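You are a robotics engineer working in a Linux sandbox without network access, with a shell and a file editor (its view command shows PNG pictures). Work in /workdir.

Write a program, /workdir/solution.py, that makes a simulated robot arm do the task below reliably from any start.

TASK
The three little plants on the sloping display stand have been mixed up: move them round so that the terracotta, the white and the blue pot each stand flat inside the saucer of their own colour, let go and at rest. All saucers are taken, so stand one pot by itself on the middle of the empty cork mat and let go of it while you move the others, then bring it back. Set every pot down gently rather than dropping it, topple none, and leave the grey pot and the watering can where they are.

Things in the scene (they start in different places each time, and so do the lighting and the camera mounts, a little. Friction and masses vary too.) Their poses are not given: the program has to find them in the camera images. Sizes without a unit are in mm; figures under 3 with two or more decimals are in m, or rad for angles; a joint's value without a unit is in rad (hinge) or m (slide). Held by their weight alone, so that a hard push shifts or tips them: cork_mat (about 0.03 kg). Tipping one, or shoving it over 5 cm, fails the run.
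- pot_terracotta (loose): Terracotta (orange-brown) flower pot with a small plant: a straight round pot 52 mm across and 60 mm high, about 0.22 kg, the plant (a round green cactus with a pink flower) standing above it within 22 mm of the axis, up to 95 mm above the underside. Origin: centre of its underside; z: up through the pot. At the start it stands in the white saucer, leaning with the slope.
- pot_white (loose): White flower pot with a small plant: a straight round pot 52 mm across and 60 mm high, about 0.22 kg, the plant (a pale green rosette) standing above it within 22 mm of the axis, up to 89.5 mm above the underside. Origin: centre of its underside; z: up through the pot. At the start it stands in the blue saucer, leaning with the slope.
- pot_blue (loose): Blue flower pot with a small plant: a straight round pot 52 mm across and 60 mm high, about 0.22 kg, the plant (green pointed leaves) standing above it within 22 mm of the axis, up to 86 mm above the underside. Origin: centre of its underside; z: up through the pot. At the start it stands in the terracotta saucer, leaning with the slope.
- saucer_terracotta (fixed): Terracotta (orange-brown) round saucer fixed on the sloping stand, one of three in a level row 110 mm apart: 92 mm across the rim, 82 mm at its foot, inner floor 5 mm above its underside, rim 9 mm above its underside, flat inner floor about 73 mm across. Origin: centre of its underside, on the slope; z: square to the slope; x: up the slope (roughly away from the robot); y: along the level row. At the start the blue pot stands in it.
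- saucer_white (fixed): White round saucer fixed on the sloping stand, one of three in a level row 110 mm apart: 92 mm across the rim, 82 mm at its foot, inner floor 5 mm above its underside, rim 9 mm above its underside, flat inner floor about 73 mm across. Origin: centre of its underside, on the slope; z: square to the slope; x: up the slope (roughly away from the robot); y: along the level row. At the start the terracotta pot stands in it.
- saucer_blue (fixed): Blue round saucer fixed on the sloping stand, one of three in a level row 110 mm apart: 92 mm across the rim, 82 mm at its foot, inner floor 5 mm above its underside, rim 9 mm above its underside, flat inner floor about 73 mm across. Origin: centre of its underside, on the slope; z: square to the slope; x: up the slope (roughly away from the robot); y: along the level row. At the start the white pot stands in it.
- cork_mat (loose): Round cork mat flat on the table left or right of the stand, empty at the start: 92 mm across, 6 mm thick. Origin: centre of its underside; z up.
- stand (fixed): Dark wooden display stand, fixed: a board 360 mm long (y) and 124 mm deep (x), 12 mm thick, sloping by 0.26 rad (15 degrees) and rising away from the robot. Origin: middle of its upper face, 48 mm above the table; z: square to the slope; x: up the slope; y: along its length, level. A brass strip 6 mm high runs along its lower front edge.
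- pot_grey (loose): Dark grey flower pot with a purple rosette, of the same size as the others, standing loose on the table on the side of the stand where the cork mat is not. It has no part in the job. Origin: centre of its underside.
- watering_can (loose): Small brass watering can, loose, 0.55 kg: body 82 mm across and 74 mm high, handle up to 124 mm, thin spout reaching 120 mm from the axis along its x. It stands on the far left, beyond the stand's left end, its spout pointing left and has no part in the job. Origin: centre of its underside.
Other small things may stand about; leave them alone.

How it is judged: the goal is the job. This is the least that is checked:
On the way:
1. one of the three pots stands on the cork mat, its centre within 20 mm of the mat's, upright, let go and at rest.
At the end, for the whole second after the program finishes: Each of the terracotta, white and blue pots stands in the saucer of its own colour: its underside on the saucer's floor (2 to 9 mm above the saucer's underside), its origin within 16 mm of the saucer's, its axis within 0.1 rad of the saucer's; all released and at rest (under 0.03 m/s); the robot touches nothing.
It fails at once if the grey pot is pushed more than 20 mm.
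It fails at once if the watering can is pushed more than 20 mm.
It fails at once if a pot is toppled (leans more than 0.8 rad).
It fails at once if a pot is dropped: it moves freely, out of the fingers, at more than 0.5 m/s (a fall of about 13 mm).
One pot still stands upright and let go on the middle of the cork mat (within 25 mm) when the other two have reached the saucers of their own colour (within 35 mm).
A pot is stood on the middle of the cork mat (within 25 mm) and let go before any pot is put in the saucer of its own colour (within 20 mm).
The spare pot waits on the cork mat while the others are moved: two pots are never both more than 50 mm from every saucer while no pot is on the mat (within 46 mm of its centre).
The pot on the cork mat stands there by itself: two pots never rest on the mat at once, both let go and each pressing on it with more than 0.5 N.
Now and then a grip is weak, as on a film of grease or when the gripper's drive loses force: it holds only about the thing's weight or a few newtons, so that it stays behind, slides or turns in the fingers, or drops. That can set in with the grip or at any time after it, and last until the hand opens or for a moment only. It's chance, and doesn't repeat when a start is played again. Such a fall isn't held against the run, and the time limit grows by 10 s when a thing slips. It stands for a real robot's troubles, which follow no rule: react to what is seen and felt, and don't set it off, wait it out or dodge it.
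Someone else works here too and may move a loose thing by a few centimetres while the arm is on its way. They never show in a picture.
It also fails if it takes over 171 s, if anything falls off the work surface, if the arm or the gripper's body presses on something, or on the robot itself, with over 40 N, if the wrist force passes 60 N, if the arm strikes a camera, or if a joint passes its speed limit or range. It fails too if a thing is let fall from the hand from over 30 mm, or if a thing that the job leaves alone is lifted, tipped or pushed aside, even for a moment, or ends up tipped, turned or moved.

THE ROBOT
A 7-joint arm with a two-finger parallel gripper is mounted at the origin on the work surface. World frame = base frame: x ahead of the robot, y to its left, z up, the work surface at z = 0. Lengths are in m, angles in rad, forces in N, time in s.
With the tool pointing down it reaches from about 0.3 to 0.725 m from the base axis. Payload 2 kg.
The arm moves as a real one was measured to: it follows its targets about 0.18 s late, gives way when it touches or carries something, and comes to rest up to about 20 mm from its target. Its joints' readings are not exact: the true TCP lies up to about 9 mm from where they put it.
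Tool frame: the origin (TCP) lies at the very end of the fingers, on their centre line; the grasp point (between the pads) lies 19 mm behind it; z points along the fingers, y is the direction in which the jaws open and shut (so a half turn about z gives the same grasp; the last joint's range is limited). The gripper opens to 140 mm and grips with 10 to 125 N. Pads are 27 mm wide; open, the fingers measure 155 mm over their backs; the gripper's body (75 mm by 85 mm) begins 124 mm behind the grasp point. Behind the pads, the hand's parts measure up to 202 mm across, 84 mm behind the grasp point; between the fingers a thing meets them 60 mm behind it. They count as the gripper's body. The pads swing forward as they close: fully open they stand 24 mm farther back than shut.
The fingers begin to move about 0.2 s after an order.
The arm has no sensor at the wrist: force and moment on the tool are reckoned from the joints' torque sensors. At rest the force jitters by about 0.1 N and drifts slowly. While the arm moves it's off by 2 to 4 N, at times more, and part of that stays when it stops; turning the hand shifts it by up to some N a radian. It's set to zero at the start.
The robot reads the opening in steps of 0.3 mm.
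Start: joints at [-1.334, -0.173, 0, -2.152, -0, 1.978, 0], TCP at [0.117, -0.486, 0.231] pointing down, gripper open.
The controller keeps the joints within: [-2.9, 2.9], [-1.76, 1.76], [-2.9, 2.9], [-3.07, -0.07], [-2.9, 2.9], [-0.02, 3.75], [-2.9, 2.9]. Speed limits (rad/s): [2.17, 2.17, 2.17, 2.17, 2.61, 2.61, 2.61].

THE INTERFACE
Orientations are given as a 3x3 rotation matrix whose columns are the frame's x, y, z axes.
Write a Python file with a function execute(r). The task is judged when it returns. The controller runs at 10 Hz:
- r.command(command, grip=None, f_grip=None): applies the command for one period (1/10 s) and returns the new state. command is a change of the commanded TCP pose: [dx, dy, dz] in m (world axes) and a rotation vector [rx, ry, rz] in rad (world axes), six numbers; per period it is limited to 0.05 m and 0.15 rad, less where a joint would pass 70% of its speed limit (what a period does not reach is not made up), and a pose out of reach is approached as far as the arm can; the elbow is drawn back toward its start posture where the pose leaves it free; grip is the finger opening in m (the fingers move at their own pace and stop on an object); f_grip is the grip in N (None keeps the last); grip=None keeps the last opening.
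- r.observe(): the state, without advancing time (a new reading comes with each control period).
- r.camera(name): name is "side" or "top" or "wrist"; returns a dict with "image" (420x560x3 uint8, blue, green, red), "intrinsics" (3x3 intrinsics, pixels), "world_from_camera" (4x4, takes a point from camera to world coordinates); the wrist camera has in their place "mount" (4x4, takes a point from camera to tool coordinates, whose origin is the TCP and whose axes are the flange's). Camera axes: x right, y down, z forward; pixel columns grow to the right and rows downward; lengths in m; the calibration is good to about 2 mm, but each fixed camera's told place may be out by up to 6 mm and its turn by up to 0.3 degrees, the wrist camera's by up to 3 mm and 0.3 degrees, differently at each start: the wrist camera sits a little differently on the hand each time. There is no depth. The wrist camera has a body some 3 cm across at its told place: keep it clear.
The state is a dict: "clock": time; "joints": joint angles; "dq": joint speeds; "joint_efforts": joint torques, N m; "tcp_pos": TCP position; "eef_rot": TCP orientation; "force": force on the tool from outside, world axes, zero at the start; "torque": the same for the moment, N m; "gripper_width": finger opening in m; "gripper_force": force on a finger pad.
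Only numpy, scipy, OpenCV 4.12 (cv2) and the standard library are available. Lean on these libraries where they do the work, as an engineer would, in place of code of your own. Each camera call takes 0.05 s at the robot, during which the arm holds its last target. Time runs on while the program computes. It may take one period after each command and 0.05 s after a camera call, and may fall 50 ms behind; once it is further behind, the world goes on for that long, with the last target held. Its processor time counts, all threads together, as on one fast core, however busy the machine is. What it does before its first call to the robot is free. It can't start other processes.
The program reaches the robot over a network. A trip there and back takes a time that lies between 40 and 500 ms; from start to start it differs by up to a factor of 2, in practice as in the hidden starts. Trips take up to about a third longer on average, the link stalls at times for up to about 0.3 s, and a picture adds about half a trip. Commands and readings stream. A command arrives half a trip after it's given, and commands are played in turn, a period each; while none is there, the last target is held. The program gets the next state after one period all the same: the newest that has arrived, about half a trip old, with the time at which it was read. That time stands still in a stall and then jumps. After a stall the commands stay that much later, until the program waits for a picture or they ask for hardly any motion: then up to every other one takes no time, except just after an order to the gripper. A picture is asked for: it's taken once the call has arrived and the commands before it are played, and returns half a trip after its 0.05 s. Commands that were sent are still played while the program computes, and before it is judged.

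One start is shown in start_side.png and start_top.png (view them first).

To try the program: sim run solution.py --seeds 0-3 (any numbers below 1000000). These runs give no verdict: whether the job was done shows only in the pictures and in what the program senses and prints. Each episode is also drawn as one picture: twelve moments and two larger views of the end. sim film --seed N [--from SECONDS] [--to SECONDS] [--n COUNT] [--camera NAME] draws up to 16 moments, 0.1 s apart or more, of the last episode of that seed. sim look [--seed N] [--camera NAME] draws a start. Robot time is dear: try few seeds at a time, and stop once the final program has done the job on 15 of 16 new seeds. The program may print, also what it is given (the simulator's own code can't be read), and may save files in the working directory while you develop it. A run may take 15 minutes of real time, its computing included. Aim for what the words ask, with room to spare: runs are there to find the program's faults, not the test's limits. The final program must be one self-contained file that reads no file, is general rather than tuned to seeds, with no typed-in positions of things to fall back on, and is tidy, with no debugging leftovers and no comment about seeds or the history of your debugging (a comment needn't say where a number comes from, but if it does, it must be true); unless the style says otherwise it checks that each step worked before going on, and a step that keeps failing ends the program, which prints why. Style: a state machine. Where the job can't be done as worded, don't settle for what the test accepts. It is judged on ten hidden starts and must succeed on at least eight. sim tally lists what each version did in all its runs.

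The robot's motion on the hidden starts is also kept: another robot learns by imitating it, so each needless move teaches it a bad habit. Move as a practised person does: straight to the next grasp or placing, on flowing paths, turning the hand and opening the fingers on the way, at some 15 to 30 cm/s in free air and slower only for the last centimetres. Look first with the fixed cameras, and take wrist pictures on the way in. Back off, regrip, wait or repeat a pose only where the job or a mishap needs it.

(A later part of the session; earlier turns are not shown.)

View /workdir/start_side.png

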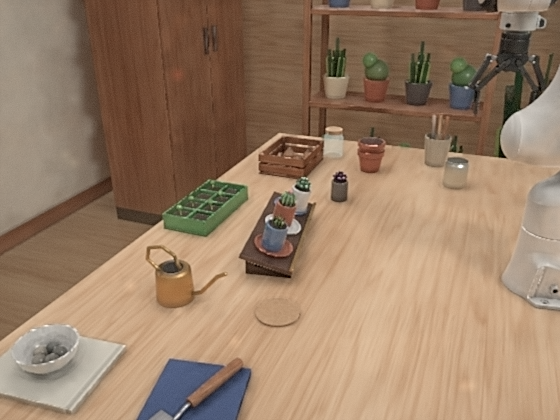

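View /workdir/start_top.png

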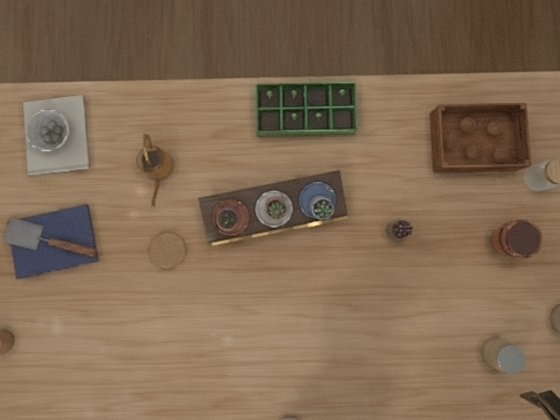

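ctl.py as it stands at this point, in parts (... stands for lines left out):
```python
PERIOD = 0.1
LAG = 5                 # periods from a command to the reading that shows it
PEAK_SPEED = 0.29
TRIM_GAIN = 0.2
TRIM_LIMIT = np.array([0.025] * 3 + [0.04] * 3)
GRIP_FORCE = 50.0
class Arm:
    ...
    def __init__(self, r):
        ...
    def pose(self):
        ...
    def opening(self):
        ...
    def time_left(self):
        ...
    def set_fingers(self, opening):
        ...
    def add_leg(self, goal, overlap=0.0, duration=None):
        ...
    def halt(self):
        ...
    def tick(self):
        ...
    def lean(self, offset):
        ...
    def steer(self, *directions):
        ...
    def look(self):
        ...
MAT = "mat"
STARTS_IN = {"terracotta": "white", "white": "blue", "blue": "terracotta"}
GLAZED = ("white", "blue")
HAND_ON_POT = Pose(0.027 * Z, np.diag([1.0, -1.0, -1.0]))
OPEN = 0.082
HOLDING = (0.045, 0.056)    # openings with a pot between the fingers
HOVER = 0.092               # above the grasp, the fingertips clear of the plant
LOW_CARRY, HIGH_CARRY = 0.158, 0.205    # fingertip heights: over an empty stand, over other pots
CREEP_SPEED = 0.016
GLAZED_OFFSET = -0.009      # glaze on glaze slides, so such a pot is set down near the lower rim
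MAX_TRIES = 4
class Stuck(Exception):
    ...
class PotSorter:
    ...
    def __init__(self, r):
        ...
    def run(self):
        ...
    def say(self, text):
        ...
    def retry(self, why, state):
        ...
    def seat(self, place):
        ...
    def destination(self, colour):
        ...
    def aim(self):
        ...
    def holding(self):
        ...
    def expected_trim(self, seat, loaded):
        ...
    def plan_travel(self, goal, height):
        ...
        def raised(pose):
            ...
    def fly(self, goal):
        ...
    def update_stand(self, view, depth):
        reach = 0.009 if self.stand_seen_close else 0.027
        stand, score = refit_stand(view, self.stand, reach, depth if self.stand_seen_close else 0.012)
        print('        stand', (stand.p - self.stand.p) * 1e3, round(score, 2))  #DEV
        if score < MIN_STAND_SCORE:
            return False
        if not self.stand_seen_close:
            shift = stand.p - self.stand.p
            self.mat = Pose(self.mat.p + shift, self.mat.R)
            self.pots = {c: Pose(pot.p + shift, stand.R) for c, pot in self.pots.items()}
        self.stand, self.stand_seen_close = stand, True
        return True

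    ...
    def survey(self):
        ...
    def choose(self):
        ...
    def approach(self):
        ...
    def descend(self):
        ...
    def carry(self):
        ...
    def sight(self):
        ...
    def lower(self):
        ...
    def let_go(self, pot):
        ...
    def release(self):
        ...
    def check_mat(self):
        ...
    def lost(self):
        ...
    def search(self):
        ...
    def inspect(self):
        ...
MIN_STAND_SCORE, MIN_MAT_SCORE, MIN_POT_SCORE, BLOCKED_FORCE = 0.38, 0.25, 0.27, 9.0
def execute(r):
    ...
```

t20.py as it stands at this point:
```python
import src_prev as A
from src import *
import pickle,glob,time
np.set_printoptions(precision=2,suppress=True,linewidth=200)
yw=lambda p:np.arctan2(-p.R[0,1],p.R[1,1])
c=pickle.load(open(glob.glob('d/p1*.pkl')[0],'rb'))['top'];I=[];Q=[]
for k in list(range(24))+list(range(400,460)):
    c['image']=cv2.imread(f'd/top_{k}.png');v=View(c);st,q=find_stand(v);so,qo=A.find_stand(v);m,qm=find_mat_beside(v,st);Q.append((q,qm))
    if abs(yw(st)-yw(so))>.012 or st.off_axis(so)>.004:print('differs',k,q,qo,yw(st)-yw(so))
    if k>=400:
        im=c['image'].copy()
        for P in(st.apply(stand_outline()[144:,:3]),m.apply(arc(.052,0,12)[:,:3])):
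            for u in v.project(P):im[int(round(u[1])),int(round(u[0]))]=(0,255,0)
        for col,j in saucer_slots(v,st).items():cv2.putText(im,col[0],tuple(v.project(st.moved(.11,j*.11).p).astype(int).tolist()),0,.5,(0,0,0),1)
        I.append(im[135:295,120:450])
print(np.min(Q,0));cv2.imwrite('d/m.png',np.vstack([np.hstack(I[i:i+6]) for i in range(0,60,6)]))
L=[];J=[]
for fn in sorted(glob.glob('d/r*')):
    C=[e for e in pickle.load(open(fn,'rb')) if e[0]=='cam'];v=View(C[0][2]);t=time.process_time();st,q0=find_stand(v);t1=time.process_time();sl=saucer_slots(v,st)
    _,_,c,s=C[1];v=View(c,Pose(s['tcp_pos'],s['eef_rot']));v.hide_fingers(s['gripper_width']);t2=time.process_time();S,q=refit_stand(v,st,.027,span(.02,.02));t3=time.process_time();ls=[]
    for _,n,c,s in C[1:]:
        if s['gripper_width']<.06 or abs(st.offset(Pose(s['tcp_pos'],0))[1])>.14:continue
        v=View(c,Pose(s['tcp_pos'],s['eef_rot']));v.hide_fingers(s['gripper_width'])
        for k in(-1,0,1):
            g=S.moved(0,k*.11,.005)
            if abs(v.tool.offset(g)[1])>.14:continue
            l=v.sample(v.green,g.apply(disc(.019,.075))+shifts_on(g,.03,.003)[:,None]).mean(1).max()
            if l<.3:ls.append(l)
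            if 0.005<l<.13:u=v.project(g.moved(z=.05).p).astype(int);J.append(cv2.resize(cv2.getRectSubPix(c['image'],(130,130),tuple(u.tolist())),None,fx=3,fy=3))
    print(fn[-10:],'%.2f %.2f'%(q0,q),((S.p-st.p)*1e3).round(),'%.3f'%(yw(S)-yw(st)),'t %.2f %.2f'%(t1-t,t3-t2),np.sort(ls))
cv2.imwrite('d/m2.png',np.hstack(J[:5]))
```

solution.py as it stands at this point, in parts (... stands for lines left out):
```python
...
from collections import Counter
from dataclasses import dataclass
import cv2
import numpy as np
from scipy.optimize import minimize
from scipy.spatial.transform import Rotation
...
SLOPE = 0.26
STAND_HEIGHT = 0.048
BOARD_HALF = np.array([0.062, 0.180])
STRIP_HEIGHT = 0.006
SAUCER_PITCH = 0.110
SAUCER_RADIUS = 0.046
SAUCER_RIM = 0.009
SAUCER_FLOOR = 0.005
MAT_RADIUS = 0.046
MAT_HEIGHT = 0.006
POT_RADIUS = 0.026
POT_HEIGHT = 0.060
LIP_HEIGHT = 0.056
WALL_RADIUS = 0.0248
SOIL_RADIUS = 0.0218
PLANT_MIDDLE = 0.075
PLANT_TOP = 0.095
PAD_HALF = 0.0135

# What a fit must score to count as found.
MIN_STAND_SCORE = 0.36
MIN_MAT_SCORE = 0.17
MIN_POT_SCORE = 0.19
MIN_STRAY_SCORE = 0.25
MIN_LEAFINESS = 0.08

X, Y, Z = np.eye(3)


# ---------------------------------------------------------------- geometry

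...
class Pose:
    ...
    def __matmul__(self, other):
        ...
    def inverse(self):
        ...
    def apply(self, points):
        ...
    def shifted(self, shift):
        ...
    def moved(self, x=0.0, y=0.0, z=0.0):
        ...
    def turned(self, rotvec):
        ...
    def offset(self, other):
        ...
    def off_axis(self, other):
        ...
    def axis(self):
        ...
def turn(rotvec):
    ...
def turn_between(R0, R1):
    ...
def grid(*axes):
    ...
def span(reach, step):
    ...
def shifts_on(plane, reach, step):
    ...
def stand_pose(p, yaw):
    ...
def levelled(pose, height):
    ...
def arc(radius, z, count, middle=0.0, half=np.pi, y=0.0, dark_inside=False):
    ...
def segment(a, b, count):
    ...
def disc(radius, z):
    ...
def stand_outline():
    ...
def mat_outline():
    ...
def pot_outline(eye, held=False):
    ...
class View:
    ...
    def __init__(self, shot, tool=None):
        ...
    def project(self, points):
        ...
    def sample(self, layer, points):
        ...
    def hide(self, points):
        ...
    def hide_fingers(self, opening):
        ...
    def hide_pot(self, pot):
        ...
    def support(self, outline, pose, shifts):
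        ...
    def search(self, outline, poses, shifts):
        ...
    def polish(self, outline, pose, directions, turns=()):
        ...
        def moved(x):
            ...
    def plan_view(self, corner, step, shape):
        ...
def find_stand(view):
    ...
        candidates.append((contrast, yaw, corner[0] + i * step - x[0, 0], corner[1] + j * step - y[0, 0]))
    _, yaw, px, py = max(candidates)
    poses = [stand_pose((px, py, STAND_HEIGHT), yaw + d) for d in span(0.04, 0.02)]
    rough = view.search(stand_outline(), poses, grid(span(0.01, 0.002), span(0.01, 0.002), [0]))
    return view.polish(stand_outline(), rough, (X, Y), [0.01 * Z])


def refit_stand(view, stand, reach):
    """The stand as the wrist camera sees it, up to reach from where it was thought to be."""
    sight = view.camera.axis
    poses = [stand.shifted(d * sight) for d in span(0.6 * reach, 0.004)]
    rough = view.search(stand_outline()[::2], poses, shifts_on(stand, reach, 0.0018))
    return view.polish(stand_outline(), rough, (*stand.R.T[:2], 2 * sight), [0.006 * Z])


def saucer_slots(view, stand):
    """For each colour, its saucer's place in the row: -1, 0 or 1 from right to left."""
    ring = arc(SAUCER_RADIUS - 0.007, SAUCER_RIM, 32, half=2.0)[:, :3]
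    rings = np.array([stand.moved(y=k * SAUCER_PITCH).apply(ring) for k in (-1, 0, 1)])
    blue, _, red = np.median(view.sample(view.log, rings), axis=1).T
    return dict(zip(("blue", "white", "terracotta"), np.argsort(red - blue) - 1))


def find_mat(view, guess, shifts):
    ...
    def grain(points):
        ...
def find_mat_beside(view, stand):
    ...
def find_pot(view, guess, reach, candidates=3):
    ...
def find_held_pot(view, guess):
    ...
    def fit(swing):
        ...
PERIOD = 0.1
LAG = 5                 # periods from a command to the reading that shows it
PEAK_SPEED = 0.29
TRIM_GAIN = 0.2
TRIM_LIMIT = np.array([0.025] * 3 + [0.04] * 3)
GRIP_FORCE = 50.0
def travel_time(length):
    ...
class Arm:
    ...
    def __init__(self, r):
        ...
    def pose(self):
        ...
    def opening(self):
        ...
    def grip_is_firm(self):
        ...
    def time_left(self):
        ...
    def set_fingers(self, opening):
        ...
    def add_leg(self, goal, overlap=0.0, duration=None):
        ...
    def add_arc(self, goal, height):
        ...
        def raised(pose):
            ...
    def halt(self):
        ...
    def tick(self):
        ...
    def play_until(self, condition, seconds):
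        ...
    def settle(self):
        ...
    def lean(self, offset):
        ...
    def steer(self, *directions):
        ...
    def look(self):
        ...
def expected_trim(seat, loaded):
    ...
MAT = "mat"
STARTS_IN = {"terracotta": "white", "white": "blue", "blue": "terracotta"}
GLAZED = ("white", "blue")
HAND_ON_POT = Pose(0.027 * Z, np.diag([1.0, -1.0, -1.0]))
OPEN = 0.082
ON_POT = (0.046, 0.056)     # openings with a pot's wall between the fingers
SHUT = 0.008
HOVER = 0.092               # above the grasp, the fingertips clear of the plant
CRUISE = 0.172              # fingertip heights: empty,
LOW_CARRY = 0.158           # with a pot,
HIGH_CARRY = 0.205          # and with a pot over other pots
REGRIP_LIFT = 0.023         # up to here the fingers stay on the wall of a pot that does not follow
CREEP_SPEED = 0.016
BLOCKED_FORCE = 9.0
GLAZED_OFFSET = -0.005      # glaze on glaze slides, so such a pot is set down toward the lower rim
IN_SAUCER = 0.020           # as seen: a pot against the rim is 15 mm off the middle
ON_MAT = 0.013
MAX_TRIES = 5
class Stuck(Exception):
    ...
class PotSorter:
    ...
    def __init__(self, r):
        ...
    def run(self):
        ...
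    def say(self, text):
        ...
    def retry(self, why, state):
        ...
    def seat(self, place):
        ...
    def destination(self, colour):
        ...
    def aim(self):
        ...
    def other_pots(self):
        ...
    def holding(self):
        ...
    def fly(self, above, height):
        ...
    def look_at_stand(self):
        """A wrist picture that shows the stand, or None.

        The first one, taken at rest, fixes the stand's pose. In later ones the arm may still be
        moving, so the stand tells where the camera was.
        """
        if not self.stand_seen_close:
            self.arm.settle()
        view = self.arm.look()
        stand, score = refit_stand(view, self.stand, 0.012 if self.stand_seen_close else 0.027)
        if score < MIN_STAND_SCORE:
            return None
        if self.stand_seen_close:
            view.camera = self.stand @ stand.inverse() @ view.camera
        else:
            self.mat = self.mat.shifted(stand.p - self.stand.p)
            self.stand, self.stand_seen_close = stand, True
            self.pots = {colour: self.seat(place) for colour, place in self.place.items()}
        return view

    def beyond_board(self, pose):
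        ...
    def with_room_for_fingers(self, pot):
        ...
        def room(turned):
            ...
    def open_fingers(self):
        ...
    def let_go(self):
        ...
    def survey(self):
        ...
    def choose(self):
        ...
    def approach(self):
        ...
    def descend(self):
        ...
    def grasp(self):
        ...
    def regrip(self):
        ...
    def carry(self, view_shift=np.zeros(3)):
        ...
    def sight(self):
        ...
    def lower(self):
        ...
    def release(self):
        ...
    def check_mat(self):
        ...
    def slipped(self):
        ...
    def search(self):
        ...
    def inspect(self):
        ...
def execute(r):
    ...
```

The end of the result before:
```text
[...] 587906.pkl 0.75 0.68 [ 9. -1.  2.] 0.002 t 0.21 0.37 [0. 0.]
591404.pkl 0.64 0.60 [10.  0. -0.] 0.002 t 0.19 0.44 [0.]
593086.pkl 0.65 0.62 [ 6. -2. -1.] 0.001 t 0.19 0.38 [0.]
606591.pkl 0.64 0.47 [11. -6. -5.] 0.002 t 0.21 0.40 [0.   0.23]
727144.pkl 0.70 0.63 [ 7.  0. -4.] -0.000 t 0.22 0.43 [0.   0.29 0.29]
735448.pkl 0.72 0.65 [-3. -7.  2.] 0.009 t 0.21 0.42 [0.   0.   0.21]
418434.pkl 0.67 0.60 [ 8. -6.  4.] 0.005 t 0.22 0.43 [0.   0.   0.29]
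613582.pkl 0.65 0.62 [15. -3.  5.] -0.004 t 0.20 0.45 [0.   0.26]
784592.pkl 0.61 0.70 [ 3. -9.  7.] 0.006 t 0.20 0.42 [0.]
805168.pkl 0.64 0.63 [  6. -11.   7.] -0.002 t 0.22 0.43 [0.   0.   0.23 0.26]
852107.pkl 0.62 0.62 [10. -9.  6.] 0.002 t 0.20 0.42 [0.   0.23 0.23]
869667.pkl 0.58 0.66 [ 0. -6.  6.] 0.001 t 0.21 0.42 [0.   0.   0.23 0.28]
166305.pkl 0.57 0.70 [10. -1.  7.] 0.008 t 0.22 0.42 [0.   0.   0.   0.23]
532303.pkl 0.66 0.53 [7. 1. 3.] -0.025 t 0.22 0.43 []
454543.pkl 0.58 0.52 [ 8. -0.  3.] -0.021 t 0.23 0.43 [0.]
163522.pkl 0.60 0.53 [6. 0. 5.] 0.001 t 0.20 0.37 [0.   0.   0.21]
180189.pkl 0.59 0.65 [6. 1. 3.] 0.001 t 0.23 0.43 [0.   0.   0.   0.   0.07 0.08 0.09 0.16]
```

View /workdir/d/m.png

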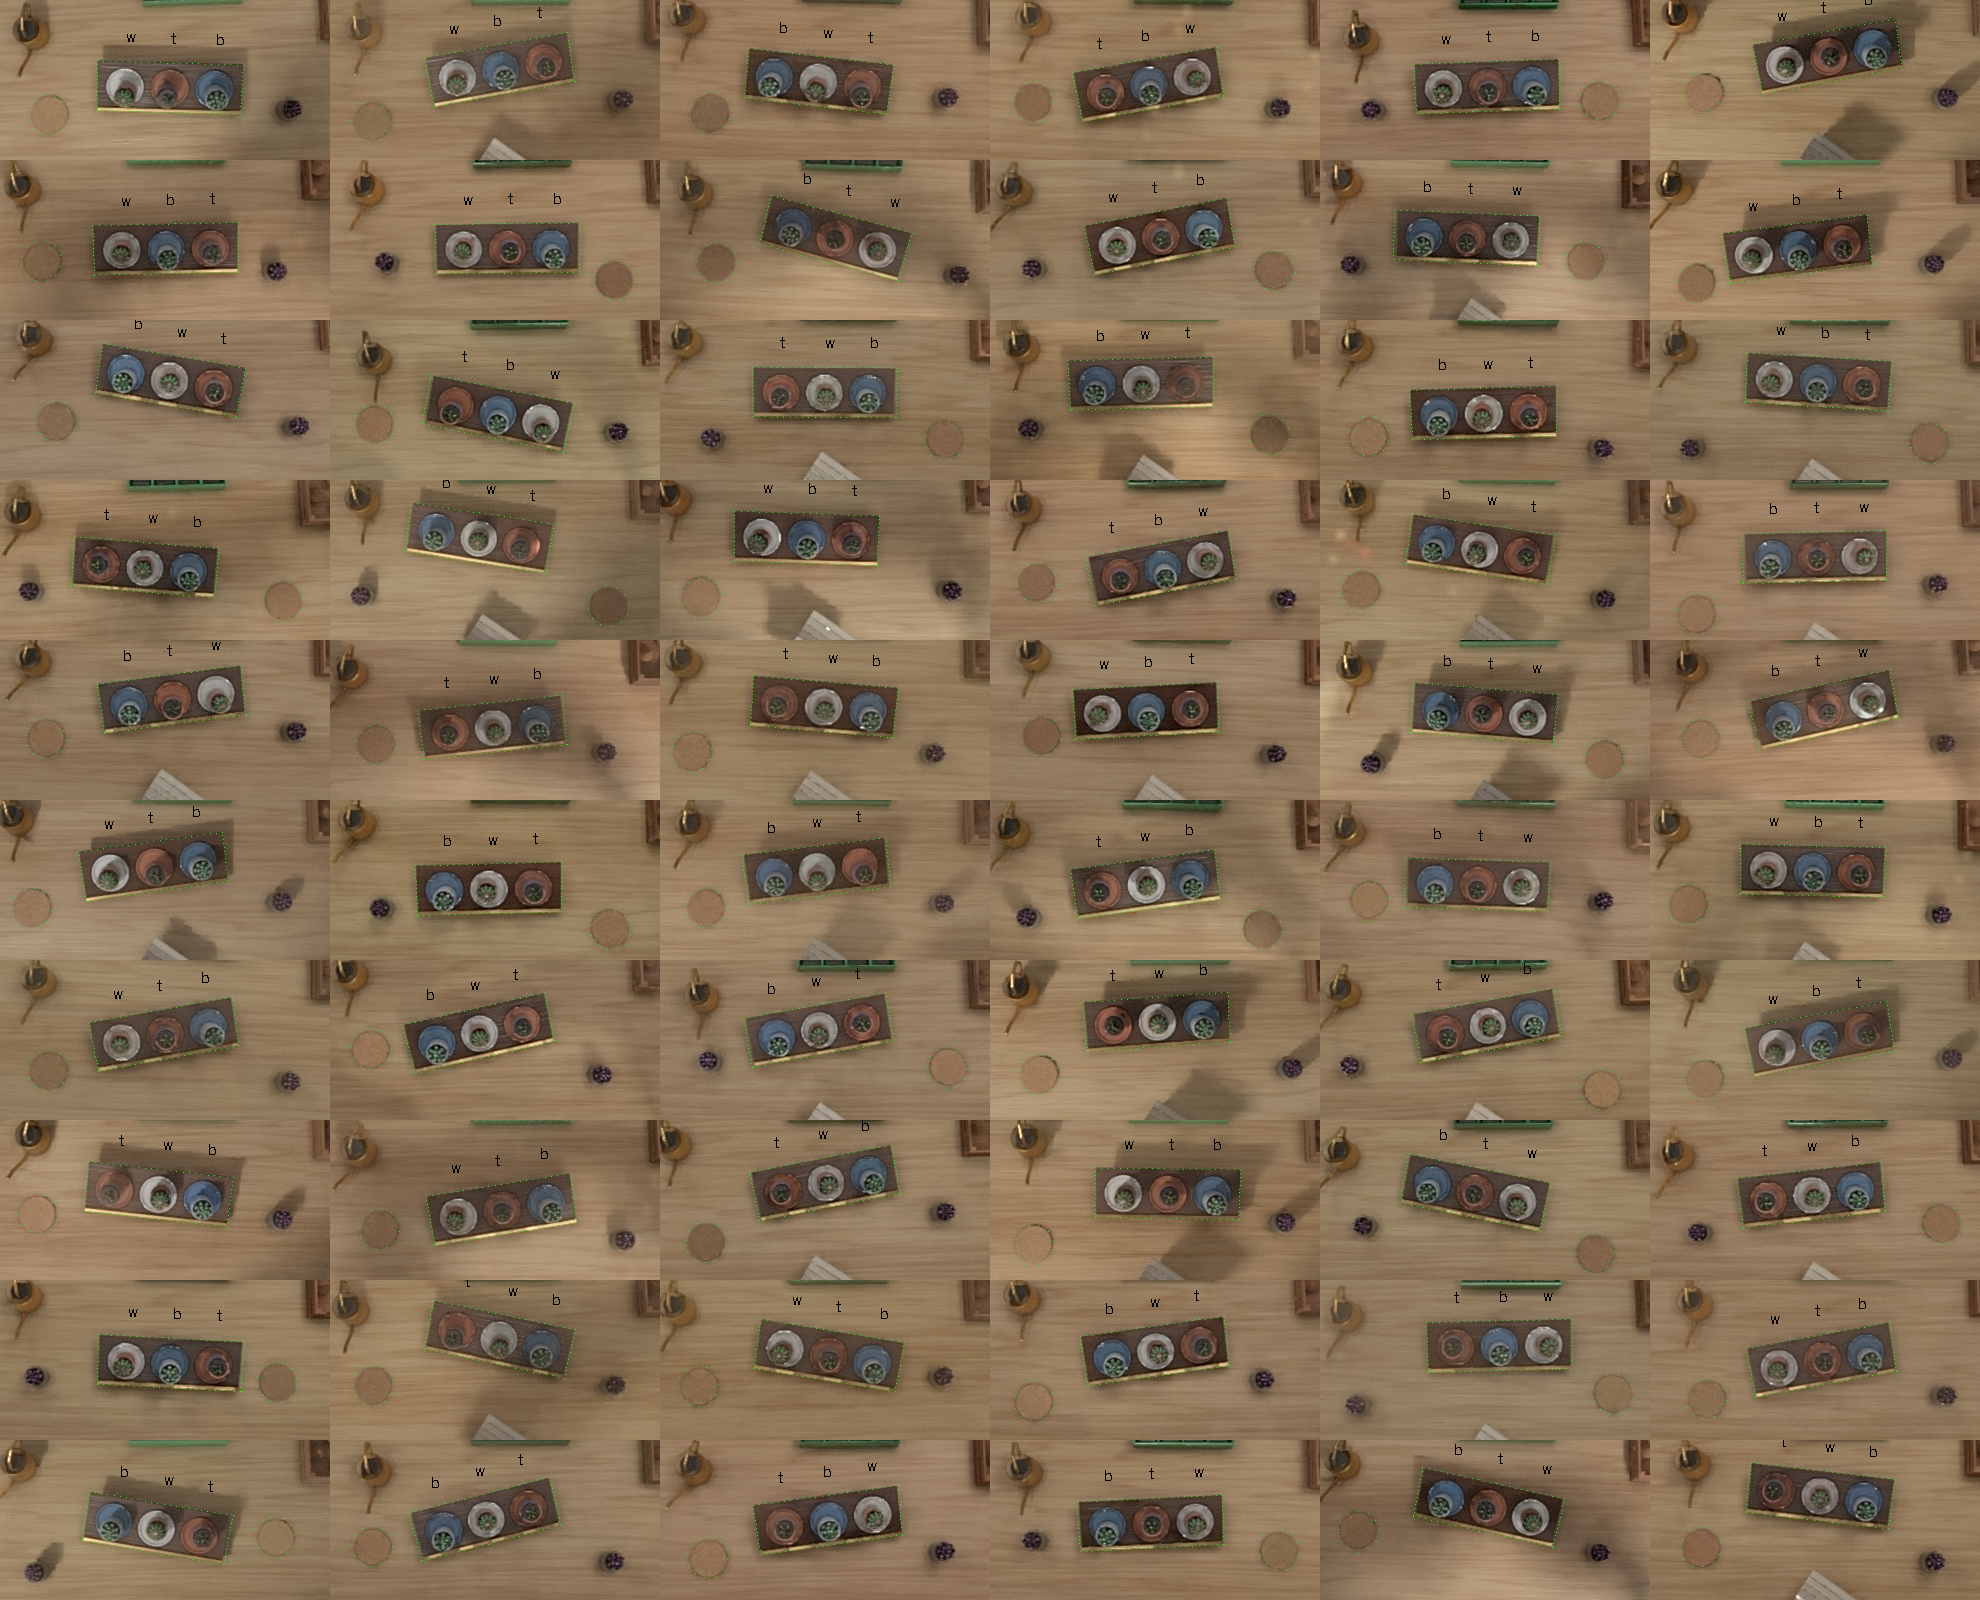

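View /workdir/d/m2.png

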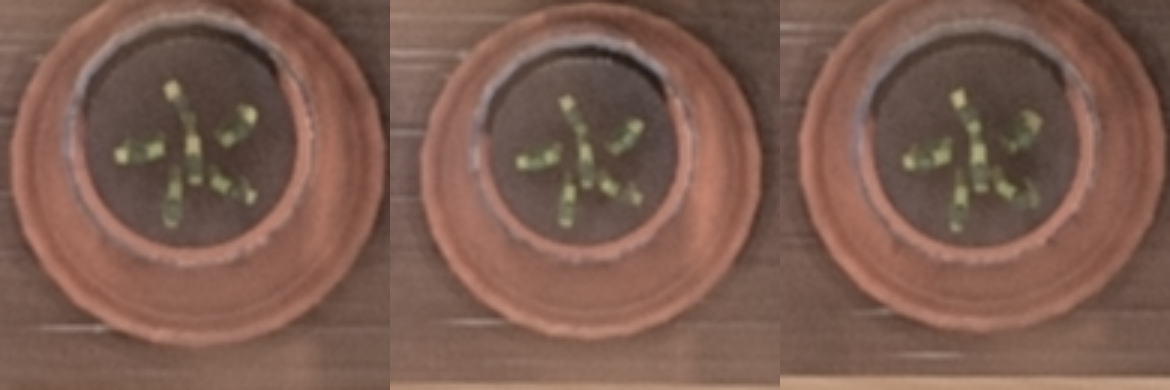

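```bash
cd /workdir; python3 - <<'E'
s=open('src.py').read()
def rep(a,b):
    global s
    assert s.count(a)==1,a
    s=s.replace(a,b)
def block(start,end,new):
    global s
    i=s.index(start);j=s.index(end,i) if end else len(s);s=s[:i]+new+s[j:]
block("def refit_stand","def saucer_slots",'''def refit_stand(view, stand, reach):
    """The stand as the wrist camera sees it, up to reach from where it was thought to be."""
    outline, sight = stand_outline(), view.camera.axis
    poses = [stand.shifted(d * sight) for d in span(0.012, 0.006)]
    rough = view.search(outline[::2], poses, shifts_on(stand, reach, 0.0018))
    poses = [Pose(rough.p + d * sight, turn(yaw * Z) @ rough.R)
             for d in span(0.006, 0.003) for yaw in span(0.016, 0.008)]
    close = view.search(outline[::2], poses, shifts_on(stand, 0.003, 0.001))
    return view.polish(outline, close, (*stand.R.T[:2], 2 * sight), [0.006 * Z])


''')
block("        if self.stand_seen_close:\n            view = self.arm.look()","        print('        stand', (stand.p",'''        if not self.stand_seen_close:
            self.arm.settle()
        view = self.arm.look()
        stand, score = refit_stand(view, self.stand, 0.012 if self.stand_seen_close else 0.027)
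''')
rep("MIN_LEAFINESS = 0.08","MIN_LEAFINESS = 0.025")
rep("MIN_STAND_SCORE = 0.36","MIN_STAND_SCORE = 0.42")
open('src.py','w').write(s)
E
cat > t21.py <<'E'
from src import *
import pickle,glob,time,sys
np.set_printoptions(precision=2,suppress=True,linewidth=220)
yw=lambda p:np.arctan2(-p.R[0,1],p.R[1,1])
for fn in sorted(glob.glob('d/r*'))[int(sys.argv[1])::4]:
    C=[e for e in pickle.load(open(fn,'rb')) if e[0]=='cam'];v=View(C[0][2]);st,q0=find_stand(v);sl=saucer_slots(v,st);Q=[];G=[];P=[]
    for i,(_,n,c,s) in enumerate(C[1:]):
        if abs(st.offset(Pose(s['tcp_pos'],0))[1])>.14:continue
        v=View(c,Pose(s['tcp_pos'],s['eef_rot']));v.hide_fingers(s['gripper_width'])
        if s['gripper_width']<.06:v.hide_pot(v.tool@HAND_ON_POT)
        t=time.process_time();S,q=refit_stand(v,st,.012 if i else .027);t=time.process_time()-t
        if i==0:st=S;t0=t
        ol=stand_outline();poses=[Pose(S.p+d*v.camera.axis,turn(y*Z)@S.R) for d in span(.012,.003) for y in span(.03,.0075)]
        B,qb=v.polish(ol,v.search(ol[::2],poses,shifts_on(S,.006,.001)),(*S.R.T[:2],2*v.camera.axis),[.006*Z])
        Q.append(q);G.append(S.off_axis(B)*1e3 if qb>q+.01 else 0)
        if s['gripper_width']>.06:
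            for k in(-1,0,1):
                g=S.moved(0,k*.11,.005)
                if abs(v.tool.offset(g)[1])<.14:
                    p,qq=find_pot(v,g,.036)
                    if qq:P.append((g.off_axis(p)*1e3,qq))
    P=np.array(P);print(fn[-10:],np.array(Q),'gap',np.max(G).round(1),'t %.2f %.2f'%(t0,t),'pots',len(P),P[:,0].max().round(1),P[:,1].min().round(2))
E
for i in 0 1 2 3; do OMP_NUM_THREADS=1 python3 t21.py $i > d/o$i & done; wait; cat d/o?
```

```text
029083.pkl [0.59 0.69 0.53 0.64 0.56 0.47 0.68] gap 0 t 0.12 0.07 pots 9 16.6 0.41
587906.pkl [0.68 0.7  0.54 0.77 0.64 0.64 0.7 ] gap 0.9 t 0.14 0.06 pots 8 15.8 0.41
727144.pkl [0.63 0.68 0.64 0.67 0.69 0.45 0.65] gap 0 t 0.14 0.07 pots 9 15.6 0.32
784592.pkl [0.7  0.6  0.65 0.66 0.67 0.49 0.65] gap 0.4 t 0.13 0.06 pots 9 15.7 0.35
166305.pkl [0.7  0.65 0.64 0.68 0.68 0.71 0.69 0.57 0.65] gap 0 t 0.15 0.07 pots 13 16.2 0.31
180189.pkl [0.65 0.58 0.61 0.63 0.66 0.63 0.48 0.6  0.59] gap 0 t 0.14 0.07 pots 10 18.1 0.35
034526.pkl [0.65 0.74 0.66 0.71 0.68 0.6  0.71] gap 0 t 0.14 0.06 pots 9 16.2 0.39
591404.pkl [0.61 0.65 0.62 0.64 0.69 0.54 0.69] gap 0 t 0.14 0.06 pots 9 15.6 0.34
735448.pkl [0.65 0.64 0.66 0.72 0.61 0.62 0.67] gap 0 t 0.14 0.08 pots 8 16.0 0.36
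805168.pkl [0.63 0.62 0.66 0.71 0.59 0.47 0.62] gap 4.9 t 0.14 0.07 pots 8 15.9 0.33
532303.pkl [0.68] gap 0 t 0.13 0.13 pots 2 15.3 0.45
036223.pkl [0.65 0.65 0.67 0.7  0.58 0.62 0.69] gap 0 t 0.14 0.06 pots 8 15.5 0.43
593086.pkl [0.62 0.64 0.43 0.67 0.7  0.58 0.67] gap 0 t 0.13 0.06 pots 9 15.3 0.3
418434.pkl [0.57 0.63 0.63 0.62 0.6  0.71 0.57 0.63 0.64] gap 0 t 0.14 0.06 pots 12 15.6 0.31
852107.pkl [0.62 0.64 0.48 0.6  0.58 0.55 0.6 ] gap 2.0 t 0.14 0.07 pots 9 15.7 0.31
454543.pkl [0.69 0.63 0.68 0.69 0.7  0.58 0.67] gap 0 t 0.14 0.06 pots 9 15.6 0.25
040081.pkl [0.62 0.68 0.54 0.65 0.6  0.54 0.65] gap 0 t 0.14 0.06 pots 9 15.7 0.28
606591.pkl [0.68 0.52 0.58 0.64 0.66 0.45 0.63] gap 5.0 t 0.15 0.06 pots 9 15.5 0.36
613582.pkl [0.62 0.64 0.65 0.71 0.65 0.56 0.54 0.65] gap 0 t 0.14 0.06 pots 11 15.7 0.41
869667.pkl [0.66 0.65 0.65 0.66 0.68 0.63 0.65 0.66 0.64 0.58 0.59 0.62] gap 0 t 0.14 0.07 pots 18 15.5 0.36
163522.pkl [0.59 0.64 0.64 0.65 0.59 0.6  0.61] gap 0 t 0.17 0.06 pots 8 15.9 0.26
```

```bash
cd /workdir; grep -v '#DEV' src.py > solution.py; md5sum solution.py; sim run solution.py --seeds 500-507 | tee d/h1.txt | grep -v -e taking -e printed -e drawn
```

```text
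caf9492cf88f513a3f1f08e1c9e495c7  solution.py
seed 500: ran (48.28 s, 0.5 s of it while the program computed)
  peaks (forces smoothed over 0.04 s; joint_speed as a share of its limit): {'wrist_N': 9.75, 'joint_speed': 0.35}; upsets: ['cork_mat was moved 22 mm at 8.9 s']
     14.1 s  it stands on the mat, 2 mm off the middle
     46.9 s  all pots stand in their own saucers; off the middle: terracotta 1 mm, white 15 mm, blue 15 mm
seed 501: ran (50.38 s, 0.53 s of it while the program computed)
  peaks (forces smoothed over 0.04 s; joint_speed as a share of its limit): {'wrist_N': 9.82, 'joint_speed': 0.25}
     15.0 s  it stands on the mat, 1 mm off the middle
     48.9 s  all pots stand in their own saucers; off the middle: terracotta 2 mm, white 15 mm, blue 15 mm
seed 502: ran (52.35 s, 0.67 s of it while the program computed)
  peaks (forces smoothed over 0.04 s; joint_speed as a share of its limit): {'wrist_N': 10.23, 'joint_speed': 0.4}; upsets: ['cork_mat was moved 20 mm at 4.5 s']
      9.5 s  the grip on the white pot is weak
     17.6 s  it stands on the mat, 4 mm off the middle
     50.9 s  all pots stand in their own saucers; off the middle: terracotta 2 mm, white 16 mm, blue 15 mm
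seed 503: ran (47.86 s, 0.69 s of it while the program computed)
  peaks (forces smoothed over 0.04 s; joint_speed as a share of its limit): {'wrist_N': 11.52, 'joint_speed': 0.27}
     15.0 s  it stands on the mat, 7 mm off the middle
     46.5 s  all pots stand in their own saucers; off the middle: terracotta 4 mm, white 15 mm, blue 16 mm
seed 504: ran (49.37 s, 0.48 s of it while the program computed)
  peaks (forces smoothed over 0.04 s; joint_speed as a share of its limit): {'wrist_N': 11.36, 'joint_speed': 0.38}
     14.8 s  it stands on the mat, 6 mm off the middle
     47.9 s  all pots stand in their own saucers; off the middle: terracotta 6 mm, white 15 mm, blue 15 mm
seed 505: ran (50.18 s, 0.54 s of it while the program computed)
  peaks (forces smoothed over 0.04 s; joint_speed as a share of its limit): {'wrist_N': 11.42, 'joint_speed': 0.24}
     15.2 s  it stands on the mat, 3 mm off the middle
     48.7 s  all pots stand in their own saucers; off the middle: terracotta 3 mm, white 15 mm, blue 15 mm
seed 506: ran (49.13 s, 0.33 s of it while the program computed)
  peaks (forces smoothed over 0.04 s; joint_speed as a share of its limit): {'wrist_N': 10.88, 'joint_speed': 0.26}; upsets: ['cork_mat was moved 34 mm at 9.4 s']
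     15.1 s  it stands on the mat, 3 mm off the middle
     47.7 s  all pots stand in their own saucers; off the middle: terracotta 4 mm, white 15 mm, blue 15 mm
seed 507: ran (53.8 s, 0.64 s of it while the program computed)
  peaks (forces smoothed over 0.04 s; joint_speed as a share of its limit): {'wrist_N': 11.28, 'joint_speed': 0.36}
     16.5 s  it stands on the mat, 7 mm off the middle
     52.3 s  all pots stand in their own saucers; off the middle: terracotta 5 mm, white 15 mm, blue 15 mm
8 run
```

```bash
cd /workdir; sim run solution.py --seeds 508-515 | tee d/h2.txt | grep -v -e taking -e printed -e drawn; python3 - <<'E'
import cv2,glob,numpy as np
F=[cv2.imread(sorted(glob.glob(f'pics/film_*_{s}.png'))[-1]) for s in range(500,516)]
I=[np.vstack([im[745:965,50:550],im[790:1010,660:1160]]) for im in F]
cv2.imwrite('d/m.png',np.vstack([np.hstack(I[i:i+4]) for i in range(0,16,4)]))
E
sim tally; md5sum solution.py; grep -n -i -e seed -e DEV -e pickle -e 'open(' solution.py
```

View /workdir/d/m.png

```text
seed 508: ran (46.89 s, 0.64 s of it while the program computed)
  peaks (forces smoothed over 0.04 s; joint_speed as a share of its limit): {'wrist_N': 10.28, 'joint_speed': 0.27}; upsets: ['cork_mat was moved 34 mm at 8.8 s']
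     14.5 s  it stands on the mat, 3 mm off the middle
     45.5 s  all pots stand in their own saucers; off the middle: terracotta 3 mm, white 16 mm, blue 16 mm
seed 509: ran (51.87 s, 0.53 s of it while the program computed)
  peaks (forces smoothed over 0.04 s; joint_speed as a share of its limit): {'wrist_N': 11.56, 'joint_speed': 0.32}
     15.6 s  it stands on the mat, 0 mm off the middle
     50.4 s  all pots stand in their own saucers; off the middle: terracotta 2 mm, white 15 mm, blue 15 mm
seed 510: ran (49.99 s, 0.68 s of it while the program computed)
  peaks (forces smoothed over 0.04 s; joint_speed as a share of its limit): {'wrist_N': 9.27, 'joint_speed': 0.33}
     14.6 s  it stands on the mat, 2 mm off the middle
     48.6 s  all pots stand in their own saucers; off the middle: terracotta 1 mm, white 15 mm, blue 16 mm
seed 511: ran (50.83 s, 0.63 s of it while the program computed)
  peaks (forces smoothed over 0.04 s; joint_speed as a share of its limit): {'wrist_N': 11.62, 'joint_speed': 0.24}
     15.3 s  it stands on the mat, 4 mm off the middle
     49.4 s  all pots stand in their own saucers; off the middle: terracotta 2 mm, white 15 mm, blue 15 mm
seed 512: ran (49.95 s, 0.57 s of it while the program computed)
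  peaks (forces smoothed over 0.04 s; joint_speed as a share of its limit): {'wrist_N': 11.82, 'joint_speed': 0.3}
     15.6 s  it stands on the mat, 8 mm off the middle
     48.5 s  all pots stand in their own saucers; off the middle: terracotta 3 mm, white 16 mm, blue 16 mm
seed 513: ran (51.88 s, 0.4 s of it while the program computed)
  peaks (forces smoothed over 0.04 s; joint_speed as a share of its limit): {'wrist_N': 10.96, 'joint_speed': 0.36}; upsets: ['cork_mat was moved 31 mm at 7.7 s']
     16.1 s  it stands on the mat, 4 mm off the middle
     50.4 s  all pots stand in their own saucers; off the middle: terracotta 4 mm, white 15 mm, blue 15 mm
seed 514: ran (48.28 s, 0.52 s of it while the program computed)
  peaks (forces smoothed over 0.04 s; joint_speed as a share of its limit): {'wrist_N': 9.56, 'joint_speed': 0.25}
     14.2 s  it stands on the mat, 2 mm off the middle
     46.9 s  all pots stand in their own saucers; off the middle: terracotta 1 mm, white 15 mm, blue 15 mm
seed 515: ran (48.35 s, 0.61 s of it while the program computed)
  peaks (forces smoothed over 0.04 s; joint_speed as a share of its limit): {'wrist_N': 9.75, 'joint_speed': 0.29}
     15.1 s  it stands on the mat, 5 mm off the middle
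     47.0 s  all pots stand in their own saucers; off the middle: terracotta 1 mm, white 15 mm, blue 15 mm
8 run
versions 1-3: 7 runs
version 4, dev.py: 6 runs, on seeds 4-9; peak wrist force 12 N, highest fall 0 mm, largest shift of a thing to be left alone 0 mm
version 5, devA.py: 1 runs, on seeds 10; peak wrist force 14 N, highest fall 0 mm, largest shift of a thing to be left alone 0 mm
version 6, devB.py: 1 runs, on seeds 11; peak wrist force 12 N, highest fall 1 mm, largest shift of a thing to be left alone 0 mm
version 7, dev.py: 4 runs, on seeds 12-15; peak wrist force 11 N, highest fall 0 mm, largest shift of a thing to be left alone 0 mm
version 8, devA.py: 1 runs, on seeds 16; peak wrist force 10 N, highest fall 0 mm, largest shift of a thing to be left alone 0 mm
version 9, solution.py: 8 runs, on seeds 100-107; peak wrist force 12 N, highest fall 0 mm, largest shift of a thing to be left alone 0 mm
version 10, devA.py: 1 runs, on seeds 107; peak wrist force 9 N, highest fall 0 mm, largest shift of a thing to be left alone 0 mm
version 11, solution.py: 16 runs, on seeds 200-215; peak wrist force 12 N, highest fall 0 mm, largest shift of a thing to be left alone 0 mm
version 12, dev.py: 1 runs, on seeds 209; peak wrist force 12 N, highest fall 0 mm, largest shift of a thing to be left alone 0 mm
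version 13, solution.py: 8 runs, on seeds 300-307; peak wrist force 13 N, highest fall 0 mm, largest shift of a thing to be left alone 0 mm
version 14, dev.py: 2 runs, on seeds 301-302; peak wrist force 10 N, highest fall 0 mm, largest shift of a thing to be left alone 0 mm
version 15, solution.py as it stands: 16 runs, on seeds 500-515; peak wrist force 12 N, highest fall 0 mm, largest shift of a thing to be left alone 0 mm
caf9492cf88f513a3f1f08e1c9e495c7  solution.py
```

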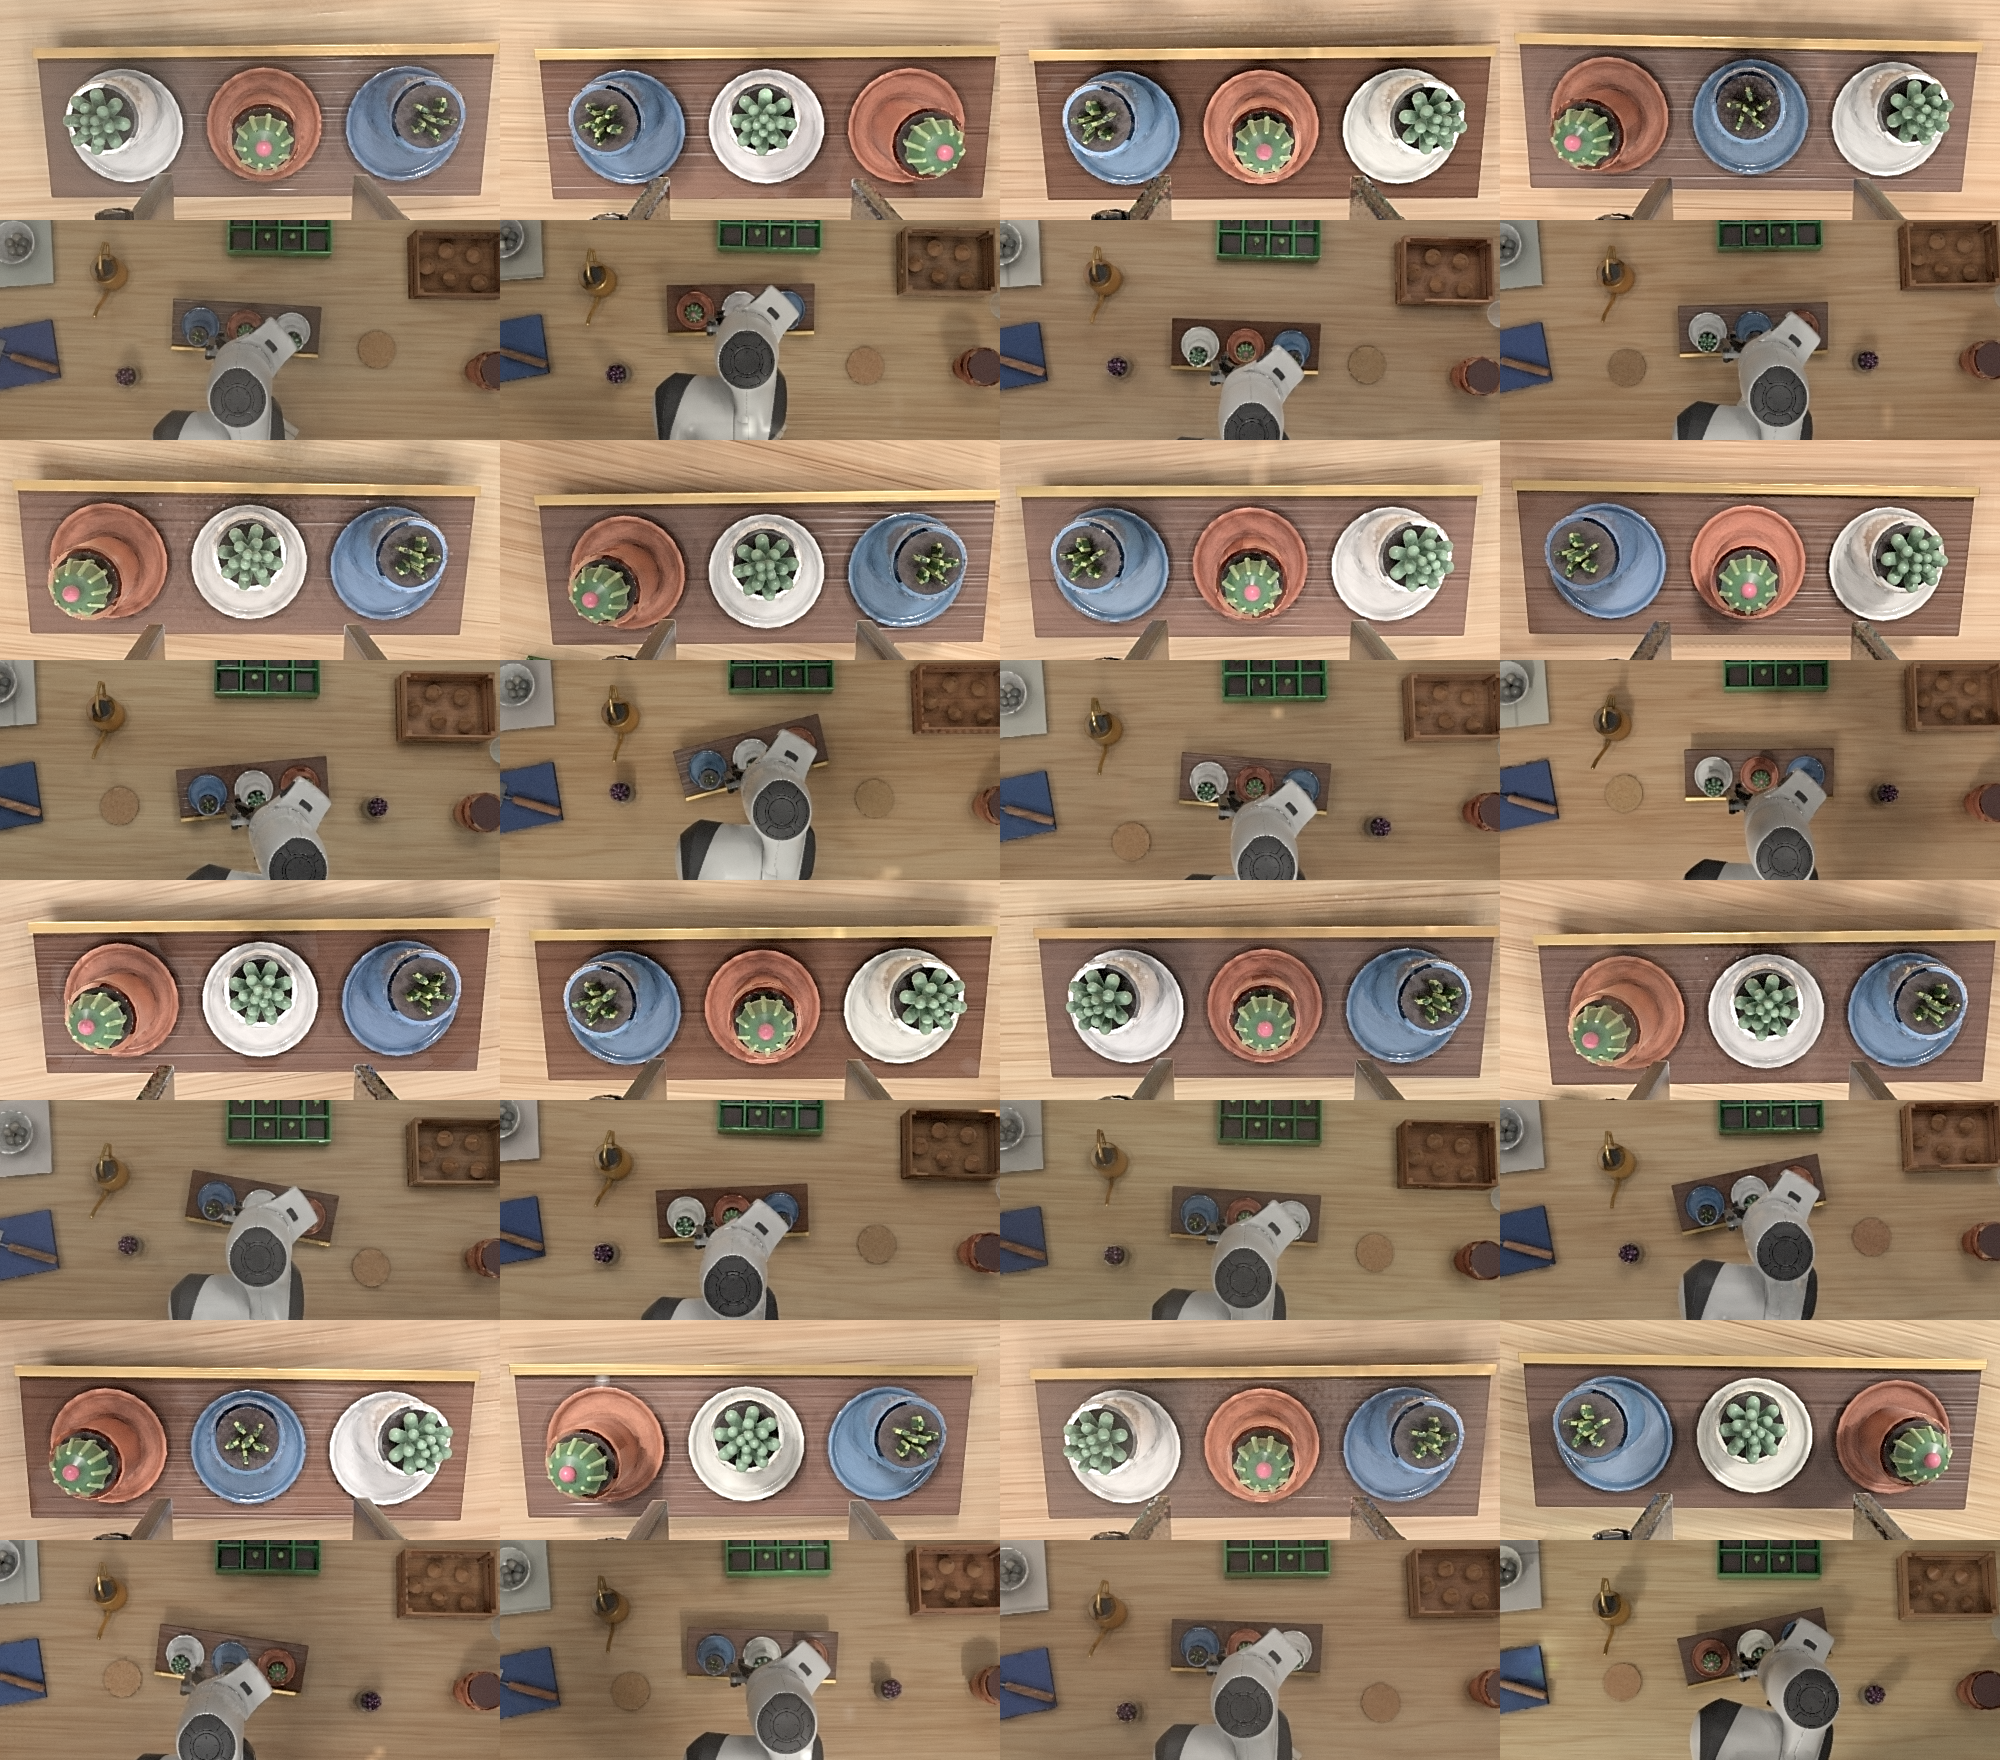

